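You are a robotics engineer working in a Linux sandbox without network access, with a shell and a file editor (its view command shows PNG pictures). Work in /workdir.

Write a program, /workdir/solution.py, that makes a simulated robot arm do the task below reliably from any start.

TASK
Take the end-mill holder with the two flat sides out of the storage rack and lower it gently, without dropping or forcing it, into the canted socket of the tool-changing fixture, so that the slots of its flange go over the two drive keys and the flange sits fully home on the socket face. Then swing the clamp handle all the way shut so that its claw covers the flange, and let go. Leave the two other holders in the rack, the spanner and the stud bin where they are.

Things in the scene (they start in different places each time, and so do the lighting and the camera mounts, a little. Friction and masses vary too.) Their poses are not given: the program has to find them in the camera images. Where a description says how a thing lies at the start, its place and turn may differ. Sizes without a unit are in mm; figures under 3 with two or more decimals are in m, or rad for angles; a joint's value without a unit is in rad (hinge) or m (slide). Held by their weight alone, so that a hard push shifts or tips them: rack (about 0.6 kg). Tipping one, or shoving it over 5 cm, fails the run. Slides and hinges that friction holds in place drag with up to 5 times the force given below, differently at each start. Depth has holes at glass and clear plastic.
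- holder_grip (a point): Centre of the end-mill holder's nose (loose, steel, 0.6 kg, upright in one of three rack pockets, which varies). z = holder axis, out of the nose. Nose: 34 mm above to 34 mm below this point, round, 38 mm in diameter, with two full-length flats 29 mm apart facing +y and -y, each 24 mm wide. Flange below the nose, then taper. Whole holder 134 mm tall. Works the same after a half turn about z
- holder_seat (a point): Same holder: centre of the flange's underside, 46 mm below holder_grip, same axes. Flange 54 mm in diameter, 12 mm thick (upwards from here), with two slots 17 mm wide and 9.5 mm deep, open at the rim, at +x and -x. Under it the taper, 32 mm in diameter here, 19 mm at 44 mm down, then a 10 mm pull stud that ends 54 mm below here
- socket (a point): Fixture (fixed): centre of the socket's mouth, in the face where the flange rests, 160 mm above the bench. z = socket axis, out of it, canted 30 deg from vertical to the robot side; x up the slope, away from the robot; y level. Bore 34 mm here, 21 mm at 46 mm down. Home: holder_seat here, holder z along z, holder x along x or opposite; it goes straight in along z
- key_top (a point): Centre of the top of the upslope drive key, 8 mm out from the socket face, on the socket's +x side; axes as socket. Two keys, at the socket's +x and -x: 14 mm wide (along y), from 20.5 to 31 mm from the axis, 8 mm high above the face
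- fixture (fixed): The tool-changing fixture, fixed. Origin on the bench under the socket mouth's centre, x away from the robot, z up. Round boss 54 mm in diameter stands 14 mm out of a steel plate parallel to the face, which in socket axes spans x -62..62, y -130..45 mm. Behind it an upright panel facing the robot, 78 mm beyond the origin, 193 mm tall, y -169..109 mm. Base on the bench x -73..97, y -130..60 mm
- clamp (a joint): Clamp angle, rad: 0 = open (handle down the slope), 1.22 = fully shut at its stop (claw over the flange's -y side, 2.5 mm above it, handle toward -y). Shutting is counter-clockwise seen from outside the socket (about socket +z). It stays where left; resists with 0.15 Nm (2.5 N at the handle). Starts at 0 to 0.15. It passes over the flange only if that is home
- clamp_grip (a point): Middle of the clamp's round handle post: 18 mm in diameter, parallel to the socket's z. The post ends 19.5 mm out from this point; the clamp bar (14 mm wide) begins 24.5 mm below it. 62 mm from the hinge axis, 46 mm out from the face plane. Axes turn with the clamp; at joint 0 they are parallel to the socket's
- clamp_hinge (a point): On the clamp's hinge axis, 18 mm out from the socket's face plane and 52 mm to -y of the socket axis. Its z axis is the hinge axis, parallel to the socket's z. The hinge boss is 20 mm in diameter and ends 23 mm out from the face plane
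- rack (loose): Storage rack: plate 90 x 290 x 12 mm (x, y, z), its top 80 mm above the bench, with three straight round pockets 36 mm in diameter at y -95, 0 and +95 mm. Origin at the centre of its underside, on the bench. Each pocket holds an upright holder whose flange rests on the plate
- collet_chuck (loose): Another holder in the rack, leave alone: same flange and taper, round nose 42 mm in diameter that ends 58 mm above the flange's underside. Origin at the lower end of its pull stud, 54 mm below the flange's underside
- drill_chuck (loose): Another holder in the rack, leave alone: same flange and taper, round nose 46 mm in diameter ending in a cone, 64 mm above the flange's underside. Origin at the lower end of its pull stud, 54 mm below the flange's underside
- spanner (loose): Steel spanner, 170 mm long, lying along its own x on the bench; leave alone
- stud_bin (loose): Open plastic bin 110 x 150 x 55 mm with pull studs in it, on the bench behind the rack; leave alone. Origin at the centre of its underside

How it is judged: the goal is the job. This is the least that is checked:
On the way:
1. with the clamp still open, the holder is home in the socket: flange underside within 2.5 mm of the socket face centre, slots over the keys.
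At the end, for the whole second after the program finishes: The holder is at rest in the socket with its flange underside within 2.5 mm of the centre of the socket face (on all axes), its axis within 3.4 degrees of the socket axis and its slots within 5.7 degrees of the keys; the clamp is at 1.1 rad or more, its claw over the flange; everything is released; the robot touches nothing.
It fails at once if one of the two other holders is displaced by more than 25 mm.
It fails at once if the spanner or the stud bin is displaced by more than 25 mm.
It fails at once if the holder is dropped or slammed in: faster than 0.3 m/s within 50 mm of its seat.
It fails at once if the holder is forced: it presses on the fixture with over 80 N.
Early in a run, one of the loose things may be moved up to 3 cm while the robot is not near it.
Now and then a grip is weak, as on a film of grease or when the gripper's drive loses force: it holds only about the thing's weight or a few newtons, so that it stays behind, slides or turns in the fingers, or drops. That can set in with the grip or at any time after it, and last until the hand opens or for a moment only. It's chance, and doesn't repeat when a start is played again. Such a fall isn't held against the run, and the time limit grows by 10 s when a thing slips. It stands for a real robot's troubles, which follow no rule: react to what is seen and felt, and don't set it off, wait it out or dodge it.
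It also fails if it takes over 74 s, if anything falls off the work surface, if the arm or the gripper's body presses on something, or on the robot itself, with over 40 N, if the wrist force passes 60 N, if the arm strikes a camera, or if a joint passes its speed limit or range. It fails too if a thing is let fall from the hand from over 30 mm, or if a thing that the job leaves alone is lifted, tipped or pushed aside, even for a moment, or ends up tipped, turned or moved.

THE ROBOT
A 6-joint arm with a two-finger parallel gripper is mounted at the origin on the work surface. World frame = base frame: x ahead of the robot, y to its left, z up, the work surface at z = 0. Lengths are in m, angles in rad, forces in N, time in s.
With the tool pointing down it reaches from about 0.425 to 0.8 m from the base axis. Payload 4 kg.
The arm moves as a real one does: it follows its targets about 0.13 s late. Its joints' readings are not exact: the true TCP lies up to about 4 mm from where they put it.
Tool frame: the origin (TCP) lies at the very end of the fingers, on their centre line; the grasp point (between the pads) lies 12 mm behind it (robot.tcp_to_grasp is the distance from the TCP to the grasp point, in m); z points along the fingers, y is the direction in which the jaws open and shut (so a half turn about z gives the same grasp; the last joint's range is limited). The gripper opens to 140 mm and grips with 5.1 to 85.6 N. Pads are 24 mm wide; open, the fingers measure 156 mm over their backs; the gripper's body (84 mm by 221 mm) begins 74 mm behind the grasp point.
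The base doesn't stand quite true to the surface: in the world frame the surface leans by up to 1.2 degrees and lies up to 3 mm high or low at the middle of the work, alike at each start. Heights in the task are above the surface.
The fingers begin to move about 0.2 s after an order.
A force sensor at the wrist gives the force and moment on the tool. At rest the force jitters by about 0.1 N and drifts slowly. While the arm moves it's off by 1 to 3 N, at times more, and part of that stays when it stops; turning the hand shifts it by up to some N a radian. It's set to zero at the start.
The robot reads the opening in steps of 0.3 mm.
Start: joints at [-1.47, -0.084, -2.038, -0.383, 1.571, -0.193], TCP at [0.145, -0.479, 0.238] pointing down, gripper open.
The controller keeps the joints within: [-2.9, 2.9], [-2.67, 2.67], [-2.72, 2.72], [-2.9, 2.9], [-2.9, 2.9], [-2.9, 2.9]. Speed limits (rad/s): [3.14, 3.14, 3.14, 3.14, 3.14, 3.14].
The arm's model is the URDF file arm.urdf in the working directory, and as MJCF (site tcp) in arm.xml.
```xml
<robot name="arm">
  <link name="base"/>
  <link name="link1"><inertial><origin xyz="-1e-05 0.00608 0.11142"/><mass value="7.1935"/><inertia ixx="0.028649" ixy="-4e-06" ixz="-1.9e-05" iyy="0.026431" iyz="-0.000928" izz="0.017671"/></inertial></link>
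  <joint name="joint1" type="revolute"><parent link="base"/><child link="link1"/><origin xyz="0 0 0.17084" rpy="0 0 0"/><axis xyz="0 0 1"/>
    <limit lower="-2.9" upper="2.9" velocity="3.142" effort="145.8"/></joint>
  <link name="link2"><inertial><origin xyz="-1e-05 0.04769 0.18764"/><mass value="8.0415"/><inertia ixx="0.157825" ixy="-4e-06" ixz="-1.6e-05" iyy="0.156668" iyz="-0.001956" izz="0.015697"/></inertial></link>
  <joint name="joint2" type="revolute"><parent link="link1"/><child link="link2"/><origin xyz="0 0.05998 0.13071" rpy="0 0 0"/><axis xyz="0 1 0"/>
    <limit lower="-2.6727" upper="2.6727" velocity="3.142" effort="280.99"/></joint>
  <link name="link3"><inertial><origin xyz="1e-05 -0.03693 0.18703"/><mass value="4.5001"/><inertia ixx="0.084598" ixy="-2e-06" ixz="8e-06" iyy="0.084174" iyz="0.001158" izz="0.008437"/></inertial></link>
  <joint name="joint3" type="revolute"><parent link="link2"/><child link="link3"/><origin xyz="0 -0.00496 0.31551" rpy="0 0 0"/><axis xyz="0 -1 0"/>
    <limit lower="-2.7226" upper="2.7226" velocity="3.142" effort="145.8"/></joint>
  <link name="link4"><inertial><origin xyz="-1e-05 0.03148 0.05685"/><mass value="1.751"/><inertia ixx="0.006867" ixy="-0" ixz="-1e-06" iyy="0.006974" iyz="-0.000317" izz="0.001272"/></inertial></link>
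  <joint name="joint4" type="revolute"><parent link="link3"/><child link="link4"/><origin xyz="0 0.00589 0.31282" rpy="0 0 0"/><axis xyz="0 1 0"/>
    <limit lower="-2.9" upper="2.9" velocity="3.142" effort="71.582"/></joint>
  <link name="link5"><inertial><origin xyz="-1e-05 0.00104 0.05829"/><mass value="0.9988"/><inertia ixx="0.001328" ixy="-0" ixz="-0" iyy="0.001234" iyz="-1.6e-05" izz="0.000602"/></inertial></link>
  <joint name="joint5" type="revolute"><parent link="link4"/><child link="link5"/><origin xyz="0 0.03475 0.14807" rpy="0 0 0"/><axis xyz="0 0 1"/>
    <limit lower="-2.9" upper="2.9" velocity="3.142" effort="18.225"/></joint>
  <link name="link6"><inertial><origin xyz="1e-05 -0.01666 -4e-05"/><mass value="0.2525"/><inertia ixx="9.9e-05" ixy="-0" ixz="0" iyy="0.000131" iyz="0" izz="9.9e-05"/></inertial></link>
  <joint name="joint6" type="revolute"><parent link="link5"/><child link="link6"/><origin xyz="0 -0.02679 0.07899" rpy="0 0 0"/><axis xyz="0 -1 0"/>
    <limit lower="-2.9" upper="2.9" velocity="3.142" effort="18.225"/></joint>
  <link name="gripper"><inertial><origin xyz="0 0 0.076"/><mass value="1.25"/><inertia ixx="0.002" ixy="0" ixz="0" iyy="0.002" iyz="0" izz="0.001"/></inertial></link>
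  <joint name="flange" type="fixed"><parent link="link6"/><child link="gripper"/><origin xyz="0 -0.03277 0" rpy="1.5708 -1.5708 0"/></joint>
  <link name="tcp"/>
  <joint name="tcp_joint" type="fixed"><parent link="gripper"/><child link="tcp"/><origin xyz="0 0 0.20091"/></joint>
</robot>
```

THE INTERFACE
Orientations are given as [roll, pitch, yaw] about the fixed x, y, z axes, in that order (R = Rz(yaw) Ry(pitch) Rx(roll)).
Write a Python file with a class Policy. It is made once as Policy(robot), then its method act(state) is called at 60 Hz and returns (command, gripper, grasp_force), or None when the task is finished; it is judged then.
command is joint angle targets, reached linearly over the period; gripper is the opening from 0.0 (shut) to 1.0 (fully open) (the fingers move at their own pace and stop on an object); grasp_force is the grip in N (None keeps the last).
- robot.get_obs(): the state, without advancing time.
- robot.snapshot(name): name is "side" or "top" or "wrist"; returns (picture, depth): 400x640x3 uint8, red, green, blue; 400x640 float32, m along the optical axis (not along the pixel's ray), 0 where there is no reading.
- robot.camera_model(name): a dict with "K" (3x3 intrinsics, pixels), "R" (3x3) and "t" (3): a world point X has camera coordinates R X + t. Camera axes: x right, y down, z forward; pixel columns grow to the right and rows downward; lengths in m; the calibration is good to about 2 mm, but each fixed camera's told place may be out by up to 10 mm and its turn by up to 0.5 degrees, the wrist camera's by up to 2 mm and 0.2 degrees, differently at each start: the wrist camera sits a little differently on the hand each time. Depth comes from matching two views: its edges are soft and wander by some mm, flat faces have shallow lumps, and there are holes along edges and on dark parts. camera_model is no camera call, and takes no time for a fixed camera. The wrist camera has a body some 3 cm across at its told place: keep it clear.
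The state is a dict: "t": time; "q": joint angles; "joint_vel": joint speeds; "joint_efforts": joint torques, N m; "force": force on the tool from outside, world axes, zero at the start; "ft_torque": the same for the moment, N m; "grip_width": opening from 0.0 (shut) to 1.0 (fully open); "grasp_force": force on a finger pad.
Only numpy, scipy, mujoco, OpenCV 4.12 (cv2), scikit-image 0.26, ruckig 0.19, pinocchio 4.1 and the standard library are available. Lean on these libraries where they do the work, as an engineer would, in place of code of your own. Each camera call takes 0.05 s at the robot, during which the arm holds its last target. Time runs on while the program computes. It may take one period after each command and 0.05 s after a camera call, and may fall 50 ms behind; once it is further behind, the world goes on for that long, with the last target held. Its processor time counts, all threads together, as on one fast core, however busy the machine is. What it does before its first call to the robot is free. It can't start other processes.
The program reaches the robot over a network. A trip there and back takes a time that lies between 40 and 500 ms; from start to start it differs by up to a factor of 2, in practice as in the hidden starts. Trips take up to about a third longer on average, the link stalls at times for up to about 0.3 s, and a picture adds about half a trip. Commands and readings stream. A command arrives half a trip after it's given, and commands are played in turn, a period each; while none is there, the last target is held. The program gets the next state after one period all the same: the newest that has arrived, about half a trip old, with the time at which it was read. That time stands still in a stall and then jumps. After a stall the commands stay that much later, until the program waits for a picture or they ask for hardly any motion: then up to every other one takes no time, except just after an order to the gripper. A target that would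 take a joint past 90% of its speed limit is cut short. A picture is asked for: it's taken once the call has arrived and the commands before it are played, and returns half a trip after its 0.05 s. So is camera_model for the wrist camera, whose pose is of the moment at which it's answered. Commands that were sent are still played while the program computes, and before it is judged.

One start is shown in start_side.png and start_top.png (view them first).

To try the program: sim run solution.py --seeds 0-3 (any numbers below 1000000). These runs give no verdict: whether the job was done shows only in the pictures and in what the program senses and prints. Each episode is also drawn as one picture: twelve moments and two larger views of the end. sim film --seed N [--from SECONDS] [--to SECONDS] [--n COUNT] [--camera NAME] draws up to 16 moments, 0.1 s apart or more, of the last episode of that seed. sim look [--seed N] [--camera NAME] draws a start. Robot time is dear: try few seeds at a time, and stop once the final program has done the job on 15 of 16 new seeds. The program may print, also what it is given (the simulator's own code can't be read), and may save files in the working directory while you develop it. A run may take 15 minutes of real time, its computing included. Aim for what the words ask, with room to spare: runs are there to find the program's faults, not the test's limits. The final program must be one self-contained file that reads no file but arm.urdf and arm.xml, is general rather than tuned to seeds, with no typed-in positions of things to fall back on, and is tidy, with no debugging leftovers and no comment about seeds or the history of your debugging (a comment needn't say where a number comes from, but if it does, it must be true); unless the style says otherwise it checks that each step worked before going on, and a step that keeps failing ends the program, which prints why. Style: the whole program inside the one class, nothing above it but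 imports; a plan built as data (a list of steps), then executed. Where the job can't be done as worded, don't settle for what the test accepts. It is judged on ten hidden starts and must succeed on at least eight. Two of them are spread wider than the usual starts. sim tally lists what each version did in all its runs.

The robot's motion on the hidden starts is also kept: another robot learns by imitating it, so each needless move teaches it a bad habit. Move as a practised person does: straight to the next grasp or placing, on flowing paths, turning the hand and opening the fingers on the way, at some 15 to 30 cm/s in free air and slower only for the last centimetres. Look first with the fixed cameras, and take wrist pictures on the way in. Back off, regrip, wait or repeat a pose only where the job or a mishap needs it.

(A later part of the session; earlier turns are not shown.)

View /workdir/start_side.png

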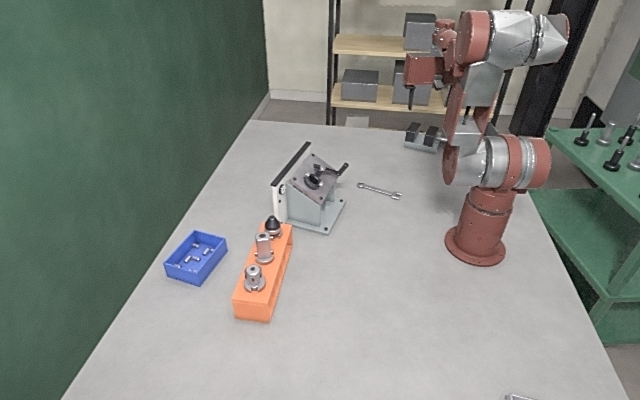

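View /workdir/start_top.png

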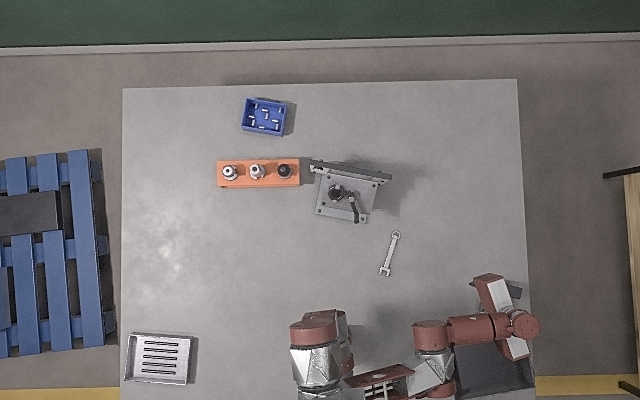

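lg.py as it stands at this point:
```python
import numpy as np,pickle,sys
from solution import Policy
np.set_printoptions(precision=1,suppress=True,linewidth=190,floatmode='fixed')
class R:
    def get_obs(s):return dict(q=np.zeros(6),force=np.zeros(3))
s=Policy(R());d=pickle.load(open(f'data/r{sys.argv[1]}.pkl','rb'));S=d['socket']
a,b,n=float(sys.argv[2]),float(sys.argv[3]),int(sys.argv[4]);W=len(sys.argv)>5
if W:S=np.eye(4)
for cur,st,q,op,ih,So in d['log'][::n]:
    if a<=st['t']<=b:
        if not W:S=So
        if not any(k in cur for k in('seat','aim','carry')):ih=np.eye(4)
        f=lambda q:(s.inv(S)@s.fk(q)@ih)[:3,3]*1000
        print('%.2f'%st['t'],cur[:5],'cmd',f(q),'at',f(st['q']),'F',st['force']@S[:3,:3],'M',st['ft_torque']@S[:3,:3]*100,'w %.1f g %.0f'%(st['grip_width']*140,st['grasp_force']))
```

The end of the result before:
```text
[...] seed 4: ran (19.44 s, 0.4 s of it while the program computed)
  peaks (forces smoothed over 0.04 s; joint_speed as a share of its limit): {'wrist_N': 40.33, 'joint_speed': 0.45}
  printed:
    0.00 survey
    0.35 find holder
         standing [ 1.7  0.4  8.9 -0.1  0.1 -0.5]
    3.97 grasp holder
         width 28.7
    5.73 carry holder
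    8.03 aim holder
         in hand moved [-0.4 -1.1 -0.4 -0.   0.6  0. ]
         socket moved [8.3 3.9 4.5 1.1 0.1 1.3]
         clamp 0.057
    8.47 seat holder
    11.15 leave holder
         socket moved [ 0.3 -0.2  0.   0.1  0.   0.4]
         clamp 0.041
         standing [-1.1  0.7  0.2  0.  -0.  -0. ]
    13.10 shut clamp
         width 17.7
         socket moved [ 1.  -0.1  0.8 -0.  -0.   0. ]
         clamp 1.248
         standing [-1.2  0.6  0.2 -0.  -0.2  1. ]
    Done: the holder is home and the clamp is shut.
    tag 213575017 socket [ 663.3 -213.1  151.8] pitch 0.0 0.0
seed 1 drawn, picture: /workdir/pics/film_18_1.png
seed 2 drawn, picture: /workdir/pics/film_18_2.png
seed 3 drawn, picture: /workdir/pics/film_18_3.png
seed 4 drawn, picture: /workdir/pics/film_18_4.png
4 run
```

```bash
cd /workdir; sed -i "s/s.tag=.*/s.tag=os.urandom(3).hex()/" devtail.py; cat > pk.py <<'E'
import pickle,sys,numpy as np,itertools
for t in sys.argv[1:]:
    d=pickle.load(open(f'data/r{t}.pkl','rb'))
    print(t,[(k[:5],round(max(np.linalg.norm(x[1]['force']) for x in g))) for k,g in itertools.groupby(d['log'],lambda x:x[0])])
E
python pk.py 213575016 213575021 213575017; python lg.py 213575021 10.4 12.4 4; python lg.py 213575021 14.8 19.2 5;  python lg.py 213575017 10 12.7 5; python lg.py 213575017 14.5 19 6
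```

View /workdir/pics/film_18_2.png

```text
213575016 [('surve', 0), ('find ', 3), ('grasp', 2), ('carry', 10), ('aim h', 7), ('seat ', 7), ('leave', 13), ('shut ', 35)]
213575021 [('surve', 0), ('find ', 3), ('grasp', 9), ('carry', 10), ('aim h', 8), ('seat ', 8), ('leave', 9), ('shut ', 33)]
213575017 [('surve', 0), ('find ', 3), ('grasp', 3), ('carry', 10), ('aim h', 9), ('seat ', 8), ('leave', 9), ('shut ', 41)]
10.43 seat  cmd [-0.0  0.0 16.7] at [ 0.5 -0.7 34.3] F [-3.5  0.1 -5.4] M [ -0.7 109.7  -0.6] w 28.7 g 30
10.50 seat  cmd [-0.0  0.0 12.9] at [ 0.4 -0.7 27.7] F [-3.4  0.2 -5.7] M [ -0.8 107.6  -0.7] w 28.7 g 30
10.57 seat  cmd [-0.0  0.0 10.3] at [ 0.1 -0.7 21.5] F [-3.4  0.2 -6.5] M [ -2.1 104.8  -0.1] w 28.7 g 30
10.63 seat  cmd [-0.0  0.0  8.2] at [-0.6 -0.6 16.2] F [-3.9  0.1 -7.0] M [ -0.8 107.9  -0.2] w 28.7 g 30
10.69 seat  cmd [-0.0  0.0  6.3] at [-1.2 -0.4 12.5] F [-3.4  0.8 -6.6] M [ -0.4 113.1   0.4] w 28.7 g 30
10.77 seat  cmd [-0.0  0.0  4.4] at [-1.1 -0.4  9.4] F [-3.6  0.1 -6.4] M [ -1.4 109.9   0.3] w 28.7 g 30
10.83 seat  cmd [-0.0  0.0  3.1] at [-0.4 -0.5  7.6] F [-3.5 -0.2 -5.7] M [ -1.7 108.6  -0.6] w 28.7 g 30
10.90 seat  cmd [-0.0  0.0  2.3] at [ 0.1 -0.4  6.0] F [-3.1  0.1 -5.5] M [ -0.9 106.6  -0.5] w 28.7 g 30
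10.97 seat  cmd [-0.0 -0.0  2.0] at [ 0.1 -0.3  4.4] F [-3.6  0.3 -5.9] M [ -1.2 108.9   0.2] w 28.7 g 30
11.03 seat  cmd [ 0.0 -0.0  2.0] at [-0.1 -0.2  3.2] F [-3.5  0.2 -5.8] M [ -0.9 110.3  -0.1] w 28.7 g 30
11.10 seat  cmd [-0.0  0.0  1.8] at [-0.1 -0.1  2.4] F [-3.7  0.3 -6.0] M [ -0.7 111.1  -0.7] w 28.7 g 30
11.17 seat  cmd [-0.0  0.0  1.6] at [ 0.0 -0.0  2.2] F [-3.6  0.2 -5.8] M [ -0.7 110.6  -0.1] w 28.7 g 30
11.22 seat  cmd [-0.0  0.0  1.4] at [ 0.2 -0.0  2.1] F [-3.3  0.1 -5.8] M [ -0.6 108.5   0.1] w 28.7 g 30
11.30 seat  cmd [-0.0  0.0  1.2] at [ 0.4 -0.0  2.0] F [-3.5  0.2 -5.6] M [ -0.9 109.2  -0.1] w 28.7 g 30
11.37 seat  cmd [-0.0  0.1  1.0] at [ 0.3 -0.0  1.8] F [-3.4  0.0 -5.7] M [ -1.1 110.6  -1.0] w 28.7 g 30
11.43 seat  cmd [-0.0  0.1  0.8] at [0.2 0.0 1.5] F [-3.5  0.5 -5.7] M [ -0.8 110.3   0.1] w 28.7 g 30
11.50 seat  cmd [-0.0  0.1  0.6] at [0.1 0.0 1.3] F [-3.6 -0.1 -5.6] M [ -0.6 109.8  -0.2] w 28.7 g 30
11.57 seat  cmd [-0.0  0.1  0.4] at [0.1 0.0 1.1] F [-3.7 -0.0 -5.8] M [ -0.7 109.8  -0.1] w 28.7 g 30
11.63 seat  cmd [-0.0  0.1  0.2] at [0.1 0.1 0.8] F [-3.7  0.2 -5.8] M [ -0.8 110.6  -0.2] w 28.7 g 30
11.70 seat  cmd [-0.0  0.1  0.0] at [0.0 0.1 0.6] F [-3.6  0.2 -5.8] M [ -0.9 111.0  -0.4] w 28.7 g 30
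11.76 seat  cmd [-0.0  0.1 -0.2] at [0.1 0.1 0.4] F [-3.7  0.6 -4.3] M [  4.4 123.5  -2.0] w 28.7 g 30
11.83 seat  cmd [-0.0  0.1 -0.4] at [ 0.4 -0.1  0.4] F [-3.9  0.3 -2.1] M [  5.9 145.8  -2.7] w 28.7 g 30
11.90 leave cmd [-1.2  1.6 37.2] at [-0.6  1.3 38.1] F [-4.6  0.6  1.0] M [ 12.6 177.6  -3.4] w 28.7 g 30
11.97 leave cmd [-1.2  1.6 37.2] at [-0.4  1.2 38.1] F [-5.3  1.0  4.5] M [ 23.0 212.3  -4.2] w 28.7 g 30
12.03 leave cmd [-1.2  1.6 37.2] at [-0.2  1.2 38.1] F [-5.5  0.9  6.3] M [ 29.2 231.6  -3.4] w 28.7 g 30
12.09 leave cmd [-1.2  1.6 37.2] at [-0.1  1.1 38.1] F [-5.7  1.0  6.9] M [ 31.1 237.8  -4.0] w 28.7 g 30
12.17 leave cmd [-1.2  1.6 37.2] at [ 0.5  1.5 38.2] F [-0.3  1.8 -0.8] M [14.3 46.4 -3.3] w 30.4 g 0
12.22 leave cmd [-1.2  1.6 37.3] at [ 1.7  1.1 38.8] F [ 0.5 -0.5  0.7] M [-5.8 44.4  0.3] w 39.4 g 0
12.30 leave cmd [-1.2  1.6 37.9] at [ 1.2  1.2 38.5] F [-0.6  0.2 -0.0] M [-0.8 51.9  0.3] w 46.1 g 0
12.37 leave cmd [-1.2  1.6 40.8] at [ 1.4  1.1 38.5] F [ 0.1 -0.0  0.4] M [-2.6 44.8 -0.1] w 47.4 g 0
14.85 shut  cmd [-60.3 -80.9  39.6] at [-60.2 -81.3  39.7] F [-0.3  0.3  0.1] M [ 18.6  15.1 -10.6] w 48.1 g 0
14.93 shut  cmd [-60.3 -80.9  39.6] at [-59.8 -81.3  39.9] F [-0.2  0.4 -0.1] M [ 19.1  15.2 -10.7] w 46.4 g 0
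15.02 shut  cmd [-60.3 -80.9  39.6] at [-59.7 -81.2  39.9] F [-0.4  0.3  0.1] M [ 19.6  16.1 -11.2] w 32.7 g 0
15.10 shut  cmd [-60.3 -80.9  39.6] at [-59.7 -80.9  39.8] F [-1.3  2.9  4.6] M [ 55.5  72.2 -28.9] w 17.7 g 20
15.18 shut  cmd [-60.2 -81.0  39.6] at [-59.7 -80.9  39.8] F [-2.0  1.9  2.1] M [ 50.6  72.0 -28.1] w 17.7 g 20
15.27 shut  cmd [-59.6 -82.3  39.6] at [-59.7 -80.9  39.8] F [-1.5  1.7  2.4] M [ 47.5  62.6 -24.3] w 17.7 g 20
15.35 shut  cmd [-58.1 -85.1  39.6] at [-59.7 -81.0  39.8] F [-2.5  2.9  4.1] M [ 66.0  89.2 -38.7] w 17.7 g 20
15.43 shut  cmd [-55.4 -89.4  39.6] at [-59.4 -81.7  39.8] F [-3.3  5.1  7.5] M [ 97.3 141.3 -56.7] w 17.7 g 20
15.52 shut  cmd [-51.6 -94.4  39.6] at [-58.3 -83.7  39.7] F [-5.9  8.7 12.7] M [143.9 239.3 -71.7] w 17.7 g 20
15.60 shut  cmd [-47.2 -99.2  39.7] at [-56.3 -87.3  39.7] F [-6.2  7.8 13.2] M [134.2 239.5 -71.0] w 17.7 g 20
15.68 shut  cmd [ -42.4 -103.5   39.7] at [-53.3 -92.0  39.6] F [-5.8  8.4 14.4] M [126.7 252.6 -73.3] w 17.7 g 20
15.77 shut  cmd [ -37.2 -107.3   39.8] at [-49.6 -96.9  39.7] F [-6.5  8.4 14.8] M [114.4 264.8 -73.8] w 17.7 g 20
15.85 shut  cmd [ -31.7 -110.5   39.9] at [ -45.3 -101.5   39.7] F [-7.4  7.3 14.4] M [103.4 272.1 -73.6] w 17.7 g 20
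15.93 shut  cmd [ -26.2 -113.1   39.9] at [ -40.6 -105.7   39.7] F [-7.5  6.8 13.3] M [ 90.7 277.9 -75.6] w 17.7 g 20
16.02 shut  cmd [ -21.3 -114.9   40.0] at [ -35.6 -109.4   39.7] F [-8.3  5.1 12.9] M [ 76.0 282.8 -75.1] w 17.7 g 20
16.10 shut  cmd [ -17.1 -116.1   40.1] at [ -30.5 -112.5   39.7] F [-9.6  5.2 12.4] M [ 61.0 286.3 -74.1] w 17.7 g 20
16.18 shut  cmd [ -13.7 -116.8   40.1] at [ -25.8 -114.9   39.7] F [-9.9  4.0 11.5] M [ 45.8 287.6 -72.0] w 17.7 g 20
16.27 shut  cmd [ -10.8 -117.3   40.2] at [ -21.6 -116.6   39.8] F [-9.9  3.1 10.5] M [ 32.3 287.3 -71.1] w 17.7 g 20
16.35 shut  cmd [  -8.5 -117.6   40.2] at [ -18.2 -117.8   39.8] F [-9.6  2.3  9.9] M [ 19.7 284.6 -68.6] w 17.7 g 20
16.43 shut  cmd [  -6.6 -117.8   40.2] at [ -15.5 -118.5   39.8] F [-10.2   1.7   8.9] M [  9.8 281.1 -66.7] w 17.7 g 20
16.52 shut  cmd [  -5.1 -117.9   40.3] at [ -12.9 -119.2   39.8] F [-10.4   0.4   8.1] M [ -0.8 277.4 -63.6] w 17.7 g 20
16.60 shut  cmd [  -3.8 -118.0   40.3] at [ -11.0 -119.6   39.8] F [-10.7  -0.1   7.4] M [ -8.9 273.6 -61.7] w 17.7 g 20
16.68 shut  cmd [  -2.8 -118.0   40.3] at [  -9.4 -119.8   39.8] F [-11.2  -0.5   6.5] M [-15.7 270.3 -59.5] w 17.7 g 20
16.77 shut  cmd [  -2.0 -118.0   40.3] at [  -8.2 -120.0   39.9] F [-10.9  -1.1   6.1] M [-21.0 267.8 -58.3] w 17.7 g 20
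16.79 shut  cmd [  -1.3 -118.0   40.4] at [  -7.9 -120.1   39.9] F [-10.8  -1.3   5.9] M [-22.3 266.4 -57.5] w 17.7 g 20
16.79 shut  cmd [  -0.6 -118.0   40.4] at [  -7.9 -120.1   39.9] F [-10.8  -1.3   5.9] M [-22.3 266.4 -57.5] w 17.7 g 20
17.01 shut  cmd [   0.0 -118.0   40.4] at [  -6.1 -120.3   39.9] F [-10.4  -1.7   5.0] M [-31.6 252.0 -55.8] w 17.7 g 20
17.10 shut  cmd [   0.7 -118.0   40.4] at [  -5.8 -120.3   39.9] F [-10.7  -1.6   4.4] M [-31.3 256.0 -54.5] w 17.7 g 20
17.18 shut  cmd [   1.3 -117.9   40.4] at [  -5.4 -120.4   39.9] F [-11.7  -1.8   5.1] M [-30.1 270.1 -56.2] w 17.7 g 20
17.27 shut  cmd [   1.9 -117.9   40.4] at [  -4.8 -120.4   39.9] F [-12.1  -1.4   5.4] M [-24.3 294.3 -68.7] w 17.7 g 20
17.35 shut  cmd [   2.6 -117.9   40.4] at [  -4.8 -120.5   39.8] F [-14.4   0.5   9.0] M [ -21.5  350.5 -100.9] w 17.7 g 20
17.43 shut  cmd [   2.8 -117.9   40.5] at [  -4.7 -120.5   39.8] F [-17.0   1.6  12.1] M [ -13.5  415.9 -137.2] w 17.7 g 20
17.52 shut  cmd [   2.8 -117.9   40.5] at [  -4.6 -120.6   39.7] F [-19.3   3.2  15.2] M [  -6.1  480.1 -173.2] w 17.7 g 20
17.60 shut  cmd [   2.8 -117.9   40.5] at [  -4.5 -120.6   39.7] F [-21.5   4.6  18.1] M [   0.3  541.4 -207.3] w 17.7 g 20
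17.68 shut  cmd [   2.8 -117.9   40.5] at [  -4.5 -120.7   39.7] F [-23.6   5.6  20.1] M [   5.4  590.5 -229.6] w 17.7 g 20
17.77 shut  cmd [   2.8 -117.9   40.5] at [  -4.4 -120.7   39.6] F [-23.9   6.0  20.8] M [   6.8  608.3 -236.2] w 17.7 g 20
17.85 shut  cmd [   2.8 -117.9   40.5] at [   0.4 -117.9   39.1] F [ 0.2 -0.1 -1.4] M [ 37.4  29.7 -19.9] w 23.7 g 0
17.93 shut  cmd [   2.8 -117.9   40.8] at [   3.1 -118.5   40.4] F [-0.1 -0.6 -0.0] M [ 35.6  31.8 -21.0] w 36.4 g 0
18.02 shut  cmd [   2.8 -117.9   43.9] at [   3.3 -118.1   40.4] F [0.0 0.2 0.4] M [ 43.5  31.1 -23.3] w 39.4 g 0
18.09 shut  cmd [   2.8 -117.9   52.1] at [   3.0 -118.0   40.2] F [-0.4  0.4 -0.4] M [ 44.1  35.3 -24.5] w 39.7 g 0
18.18 shut  cmd [   2.8 -117.9   64.8] at [   3.3 -118.1   40.4] F [-0.0  0.1  0.2] M [ 39.5  33.6 -22.4] w 40.1 g 0
18.27 shut  cmd [   2.8 -117.9   78.9] at [   3.1 -117.9   41.1] F [-0.3  0.4 -0.4] M [ 43.7  31.6 -22.5] w 40.1 g 0
18.35 shut  cmd [   2.8 -117.9   90.9] at [   2.5 -117.7   44.7] F [-0.0  0.2 -1.3] M [ 46.1  32.9 -24.5] w 40.1 g 0
18.43 shut  cmd [   2.8 -117.9   98.0] at [   2.2 -117.5   51.9] F [-0.3  0.5 -0.6] M [ 44.8  32.7 -23.5] w 40.1 g 0
18.51 shut  cmd [   2.8 -117.9  100.3] at [   2.6 -117.6   64.1] F [-0.4  1.1 -1.3] M [ 42.9  33.8 -23.8] w 40.1 g 0
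18.60 shut  cmd [   2.8 -117.9  100.5] at [   3.6 -117.6   79.4] F [-0.5  0.2 -0.0] M [ 40.2  35.6 -23.9] w 40.1 g 0
18.68 shut  cmd [   2.8 -117.9  100.5] at [   4.5 -117.7   91.3] F [0.1 0.5 0.9] M [ 38.6  37.2 -23.9] w 40.1 g 0
18.77 shut  cmd [   2.8 -117.9  100.5] at [   4.9 -117.7   98.6] F [0.2 0.6 0.9] M [ 38.3  36.0 -23.3] w 40.1 g 0
18.85 shut  cmd [   2.8 -117.9  100.5] at [   4.4 -117.6  101.0] F [-0.0  0.5  0.5] M [ 40.0  35.2 -23.6] w 40.1 g 0
18.93 shut  cmd [   1.6 -117.5  100.6] at [   1.9 -117.2  100.7] F [-0.3  0.4  0.0] M [ 41.9  35.7 -24.6] w 40.1 g 0
10.03 seat  cmd [-0.0  0.0 42.9] at [ 0.4 -0.4 67.8] F [-4.2  0.3 -6.5] M [ -3.6 154.6  -1.2] w 28.7 g 30
10.12 seat  cmd [-0.0  0.0 34.6] at [-0.3 -0.4 58.2] F [-4.3  0.3 -6.2] M [  1.0 156.9  -0.2] w 28.7 g 30
10.20 seat  cmd [-0.0  0.0 26.4] at [-0.4 -0.5 49.7] F [-4.0 -0.0 -5.6] M [ -0.4 154.9  -1.4] w 28.7 g 30
10.28 seat  cmd [-0.0  0.0 19.0] at [ 0.0 -0.7 41.5] F [-3.6 -0.7 -5.3] M [ -0.1 151.4  -1.1] w 28.7 g 30
10.36 seat  cmd [-0.0  0.0 13.7] at [ 0.1 -0.7 34.0] F [-4.0 -0.4 -5.7] M [ -0.7 151.9  -1.5] w 28.7 g 30
10.45 seat  cmd [-0.0  0.0 10.3] at [-0.1 -0.7 25.0] F [-4.2 -0.2 -6.0] M [ -0.6 152.5  -0.4] w 28.7 g 30
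10.53 seat  cmd [-0.0  0.0  7.7] at [-0.4 -0.6 18.5] F [-4.1  0.0 -6.3] M [ -0.6 153.2  -0.7] w 28.7 g 30
10.62 seat  cmd [-0.0  0.0  5.3] at [-0.7 -0.5 12.6] F [-4.3 -0.6 -6.6] M [ -0.9 155.0  -1.1] w 28.7 g 30
10.69 seat  cmd [-0.0  0.0  3.3] at [-0.4 -0.5  9.8] F [-3.9 -0.1 -6.1] M [  0.1 155.1  -0.6] w 28.7 g 30
10.78 seat  cmd [-0.0  0.0  2.3] at [ 0.2 -0.4  7.7] F [-4.0  0.0 -5.9] M [  0.4 151.3  -0.9] w 28.7 g 30
10.87 seat  cmd [-0.0 -0.0  2.0] at [ 0.3 -0.3  5.2] F [-3.9 -0.1 -6.0] M [  0.2 152.5  -0.6] w 28.7 g 30
10.95 seat  cmd [-0.0  0.0  1.9] at [ 0.1 -0.1  3.4] F [-3.9  0.2 -6.2] M [  0.6 154.0  -1.1] w 28.7 g 30
11.03 seat  cmd [-0.0  0.0  1.7] at [-0.0 -0.1  2.4] F [-3.9 -0.0 -5.9] M [  0.4 153.6  -1.1] w 28.7 g 30
11.12 seat  cmd [-0.0  0.0  1.4] at [ 0.2 -0.1  2.2] F [-3.6 -0.1 -5.9] M [  0.1 153.4  -0.8] w 28.7 g 30
11.20 seat  cmd [-0.0  0.0  1.2] at [ 0.3 -0.1  2.1] F [-3.6  0.1 -5.6] M [ -0.8 152.7  -1.4] w 28.7 g 30
11.28 seat  cmd [-0.0  0.1  0.9] at [ 0.2 -0.1  1.8] F [-3.9 -0.1 -5.9] M [ -0.6 153.9  -1.4] w 28.7 g 30
11.37 seat  cmd [-0.1  0.1  0.7] at [ 0.1 -0.0  1.5] F [-3.7  0.1 -5.7] M [ -0.2 153.4  -0.9] w 28.7 g 30
11.45 seat  cmd [-0.1  0.1  0.4] at [0.1 0.0 1.2] F [-3.9  0.2 -5.8] M [  0.1 154.0  -0.8] w 28.7 g 30
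11.53 seat  cmd [-0.1  0.1  0.2] at [0.0 0.0 0.9] F [-4.0  0.1 -5.7] M [  0.7 152.6  -0.8] w 28.7 g 30
11.62 seat  cmd [-0.1  0.1 -0.1] at [-0.0  0.0  0.6] F [-3.8 -0.2 -5.7] M [ -0.3 153.7  -0.3] w 28.7 g 30
11.70 seat  cmd [-0.1  0.1 -0.3] at [-0.0  0.1  0.4] F [-3.8 -0.2 -5.7] M [  0.2 153.1  -0.8] w 28.7 g 30
11.78 seat  cmd [-0.1  0.1 -0.6] at [-0.1  0.1  0.1] F [-3.8 -0.0 -5.8] M [  0.6 153.9  -1.7] w 28.7 g 30
11.87 seat  cmd [-0.1  0.1 -0.8] at [-0.1  0.1 -0.1] F [-3.9 -0.2 -6.0] M [ -0.3 153.4  -1.5] w 28.7 g 30
11.95 seat  cmd [-0.1  0.1 -1.1] at [-0.1  0.1 -0.4] F [-3.8 -0.1 -6.1] M [  0.4 152.9  -1.3] w 28.7 g 30
12.03 seat  cmd [-0.2  0.2 -1.3] at [ 0.1 -0.0 -0.5] F [-4.0  0.1 -4.4] M [  2.3 160.3  -1.9] w 28.7 g 30
12.12 seat  cmd [-0.2  0.2 -1.6] at [ 0.3 -0.2 -0.5] F [-4.2  0.6 -2.4] M [  6.6 170.8  -2.3] w 28.7 g 30
12.20 leave cmd [-0.5  1.4 35.7] at [ 0.1  0.9 37.0] F [-4.8  0.7 -0.2] M [ 12.7 181.7  -3.3] w 28.7 g 30
12.28 leave cmd [-0.5  1.4 35.7] at [ 0.3  0.7 37.0] F [-4.9  1.0  2.4] M [ 19.6 194.3  -3.9] w 28.7 g 30
12.37 leave cmd [-0.5  1.4 35.7] at [ 0.4  0.6 37.0] F [-5.3  1.3  5.1] M [ 30.0 210.5  -3.5] w 28.7 g 30
12.45 leave cmd [-0.5  1.4 35.7] at [ 0.5  0.5 37.0] F [-5.9  1.7  6.4] M [ 43.3 224.9  -4.1] w 28.7 g 30
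12.53 leave cmd [-0.5  1.4 35.7] at [ 1.4  1.0 37.0] F [ 0.2  0.3 -0.1] M [ 5.1 61.1 -0.3] w 31.4 g 0
12.62 leave cmd [-0.5  1.4 35.9] at [ 1.9  1.1 37.2] F [ 0.2 -0.1  0.0] M [-0.6 64.6 -0.7] w 43.7 g 0
12.70 leave cmd [-0.5  1.4 38.2] at [ 1.6  1.1 36.9] F [-0.5  0.1 -0.2] M [ 1.9 67.5 -0.9] w 47.4 g 0
14.57 shut  cmd [-55.8 -78.9  75.7] at [-55.5 -79.5  93.1] F [-0.6  0.0  0.2] M [ 1.9 68.4 -0.3] w 48.1 g 0
14.67 shut  cmd [-55.9 -78.9  61.3] at [-54.9 -79.9  89.6] F [-0.2 -0.1  1.0] M [ 1.3 66.2 -0.7] w 48.1 g 0
14.77 shut  cmd [-55.9 -78.9  48.3] at [-55.2 -79.8  79.6] F [-0.8  0.0  0.8] M [ 0.6 66.9 -0.5] w 48.1 g 0
14.87 shut  cmd [-55.9 -78.9  40.5] at [-55.8 -79.5  65.7] F [-1.0 -0.3  0.5] M [ 0.5 67.8 -0.2] w 48.1 g 0
14.96 shut  cmd [-55.9 -78.9  38.6] at [-56.5 -79.3  52.9] F [-0.5  0.4 -0.6] M [ 0.3 67.6 -1.1] w 48.1 g 0
15.07 shut  cmd [-55.9 -78.9  38.5] at [-57.4 -78.8  42.0] F [-0.9 -0.5 -1.0] M [ 0.7 68.5 -0.3] w 48.1 g 0
15.16 shut  cmd [-55.9 -78.9  38.5] at [-57.1 -78.8  38.6] F [-0.3 -0.1 -0.3] M [ 1.4 68.4 -0.5] w 48.1 g 0
15.27 shut  cmd [-55.9 -78.9  38.5] at [-55.9 -79.2  38.7] F [-0.4 -0.2  0.2] M [ 0.4 66.2 -1.2] w 48.1 g 0
15.36 shut  cmd [-55.9 -78.9  38.5] at [-55.6 -79.2  38.9] F [-0.5 -0.0  0.2] M [ 1.1 67.8 -0.6] w 46.4 g 0
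15.47 shut  cmd [-55.9 -78.9  38.5] at [-55.5 -79.2  39.0] F [-0.4  0.1  0.0] M [ 0.6 67.0 -0.2] w 27.4 g 0
15.56 shut  cmd [-55.9 -78.9  38.5] at [-55.7 -78.9  38.8] F [-5.9  6.6  7.8] M [169.4 203.0   4.0] w 17.7 g 20
15.67 shut  cmd [-55.4 -79.8  38.5] at [-55.7 -78.8  38.8] F [-4.4  5.0  6.6] M [120.8 162.0   3.0] w 17.7 g 20
15.77 shut  cmd [-53.8 -82.9  38.5] at [-55.7 -78.8  38.8] F [-4.5  5.1  6.5] M [121.0 161.6   3.6] w 17.7 g 20
15.87 shut  cmd [-50.5 -87.9  38.5] at [-55.7 -79.0  38.7] F [-7.0  8.0 11.2] M [179.1 206.3  -6.4] w 17.7 g 20
15.97 shut  cmd [-45.9 -93.7  38.5] at [-54.6 -81.0  38.7] F [-10.3  10.3  16.4] M [245.7 281.7  20.0] w 17.7 g 20
16.07 shut  cmd [-40.5 -98.9  38.6] at [-52.3 -85.3  38.7] F [-12.8  11.2  18.2] M [260.3 313.5  26.9] w 17.7 g 20
16.17 shut  cmd [ -34.6 -103.4   38.7] at [-48.6 -91.1  38.7] F [-12.2  10.3  18.0] M [245.1 324.9  26.8] w 17.7 g 20
16.26 shut  cmd [ -28.2 -107.2   38.8] at [-44.4 -96.3  38.8] F [-11.3  10.2  17.6] M [243.0 317.8  26.2] w 17.7 g 20
16.37 shut  cmd [ -21.5 -110.1   38.8] at [ -38.8 -101.8   38.8] F [-12.3   9.6  17.1] M [233.5 324.5  27.5] w 17.7 g 20
16.47 shut  cmd [ -15.5 -112.0   38.9] at [ -33.1 -106.2   38.9] F [-12.9   9.1  16.5] M [221.1 337.9  27.1] w 17.7 g 20
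16.57 shut  cmd [ -10.5 -113.1   39.0] at [ -27.0 -109.8   38.9] F [-12.8   8.4  16.6] M [203.9 350.7  27.5] w 17.7 g 20
16.66 shut  cmd [  -6.6 -113.7   39.1] at [ -21.7 -112.3   38.9] F [-13.7   7.5  16.3] M [187.1 361.8  27.7] w 17.7 g 20
16.77 shut  cmd [  -3.5 -113.9   39.1] at [ -16.3 -114.2   39.0] F [-14.2   6.7  15.6] M [167.8 373.2  28.6] w 17.7 g 20
16.87 shut  cmd [  -1.2 -114.0   39.2] at [ -12.4 -115.3   39.0] F [-14.8   6.3  14.8] M [150.6 381.4  28.4] w 17.7 g 20
16.97 shut  cmd [   0.5 -114.0   39.2] at [  -9.3 -116.0   39.0] F [-14.8   5.4  15.1] M [135.4 385.7  28.8] w 17.7 g 20
17.07 shut  cmd [   1.7 -114.0   39.3] at [  -7.0 -116.4   39.0] F [-15.1   4.9  14.6] M [122.3 389.3  29.0] w 17.7 g 20
17.17 shut  cmd [   2.7 -113.9   39.3] at [  -5.3 -116.6   39.0] F [-15.2   4.3  13.6] M [111.2 391.9  29.3] w 17.7 g 20
17.27 shut  cmd [   3.5 -113.9   39.4] at [  -4.0 -116.7   39.0] F [-15.4   3.6  13.1] M [101.2 393.3  29.1] w 17.7 g 20
17.37 shut  cmd [   4.2 -113.9   39.4] at [  -3.1 -116.8   39.0] F [-15.5   3.2  13.3] M [ 94.1 394.1  29.4] w 17.7 g 20
17.46 shut  cmd [   4.9 -113.8   39.5] at [  -3.0 -116.9   39.0] F [-19.5   6.7  18.6] M [168.5 480.2  19.5] w 17.7 g 20
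17.56 shut  cmd [   4.9 -113.8   39.5] at [  -2.9 -116.9   38.9] F [-22.9   9.6  23.2] M [232.4 554.3  11.1] w 17.7 g 20
17.66 shut  cmd [   4.9 -113.8   39.5] at [  -2.8 -116.9   38.8] F [-25.6  11.7  27.0] M [287.1 619.2   3.5] w 17.7 g 20
17.77 shut  cmd [   4.9 -113.8   39.5] at [  -2.8 -117.0   38.8] F [-26.3  13.0  28.4] M [308.9 643.1   1.5] w 17.7 g 20
17.87 shut  cmd [   4.9 -113.8   39.5] at [   3.1 -113.8   38.9] F [-0.9  1.6 -0.2] M [12.3 66.6 -0.8] w 28.0 g 0
17.97 shut  cmd [   4.9 -113.8   41.2] at [   3.9 -114.1   39.1] F [-1.2 -1.0 -0.1] M [-4.6 76.5 -1.2] w 38.4 g 0
18.07 shut  cmd [   4.9 -113.8   49.1] at [   4.8 -113.6   39.3] F [ 0.2 -0.2  0.5] M [ 4.1 60.9 -0.7] w 39.7 g 0
18.16 shut  cmd [   4.9 -113.8   63.9] at [   3.9 -113.5   39.2] F [-0.8 -0.8 -0.9] M [-0.6 72.0 -1.3] w 40.1 g 0
18.27 shut  cmd [   4.9 -113.8   80.6] at [   4.1 -113.1   45.0] F [-0.3  0.3 -1.6] M [ 0.9 67.9 -1.4] w 40.1 g 0
18.37 shut  cmd [   4.9 -113.8   93.5] at [   4.5 -113.3   57.6] F [-0.8  0.2 -0.5] M [ 1.3 67.9 -0.3] w 40.1 g 0
18.47 shut  cmd [   4.9 -113.8   98.9] at [   5.4 -113.7   74.2] F [-0.9  0.3  0.2] M [ 0.1 68.4 -0.9] w 40.1 g 0
18.56 shut  cmd [   4.9 -113.8   99.5] at [   6.3 -114.1   88.3] F [-0.2  0.1  0.4] M [ 1.1 67.2 -0.6] w 40.1 g 0
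18.67 shut  cmd [   4.9 -113.8   99.5] at [   6.9 -114.2   98.1] F [-0.4  0.2  1.3] M [ 1.6 65.9 -0.6] w 40.1 g 0
18.76 shut  cmd [   4.9 -113.8   99.5] at [   5.8 -113.9   99.5] F [-0.7 -0.0  0.0] M [ 1.3 67.0 -0.0] w 40.1 g 0
```

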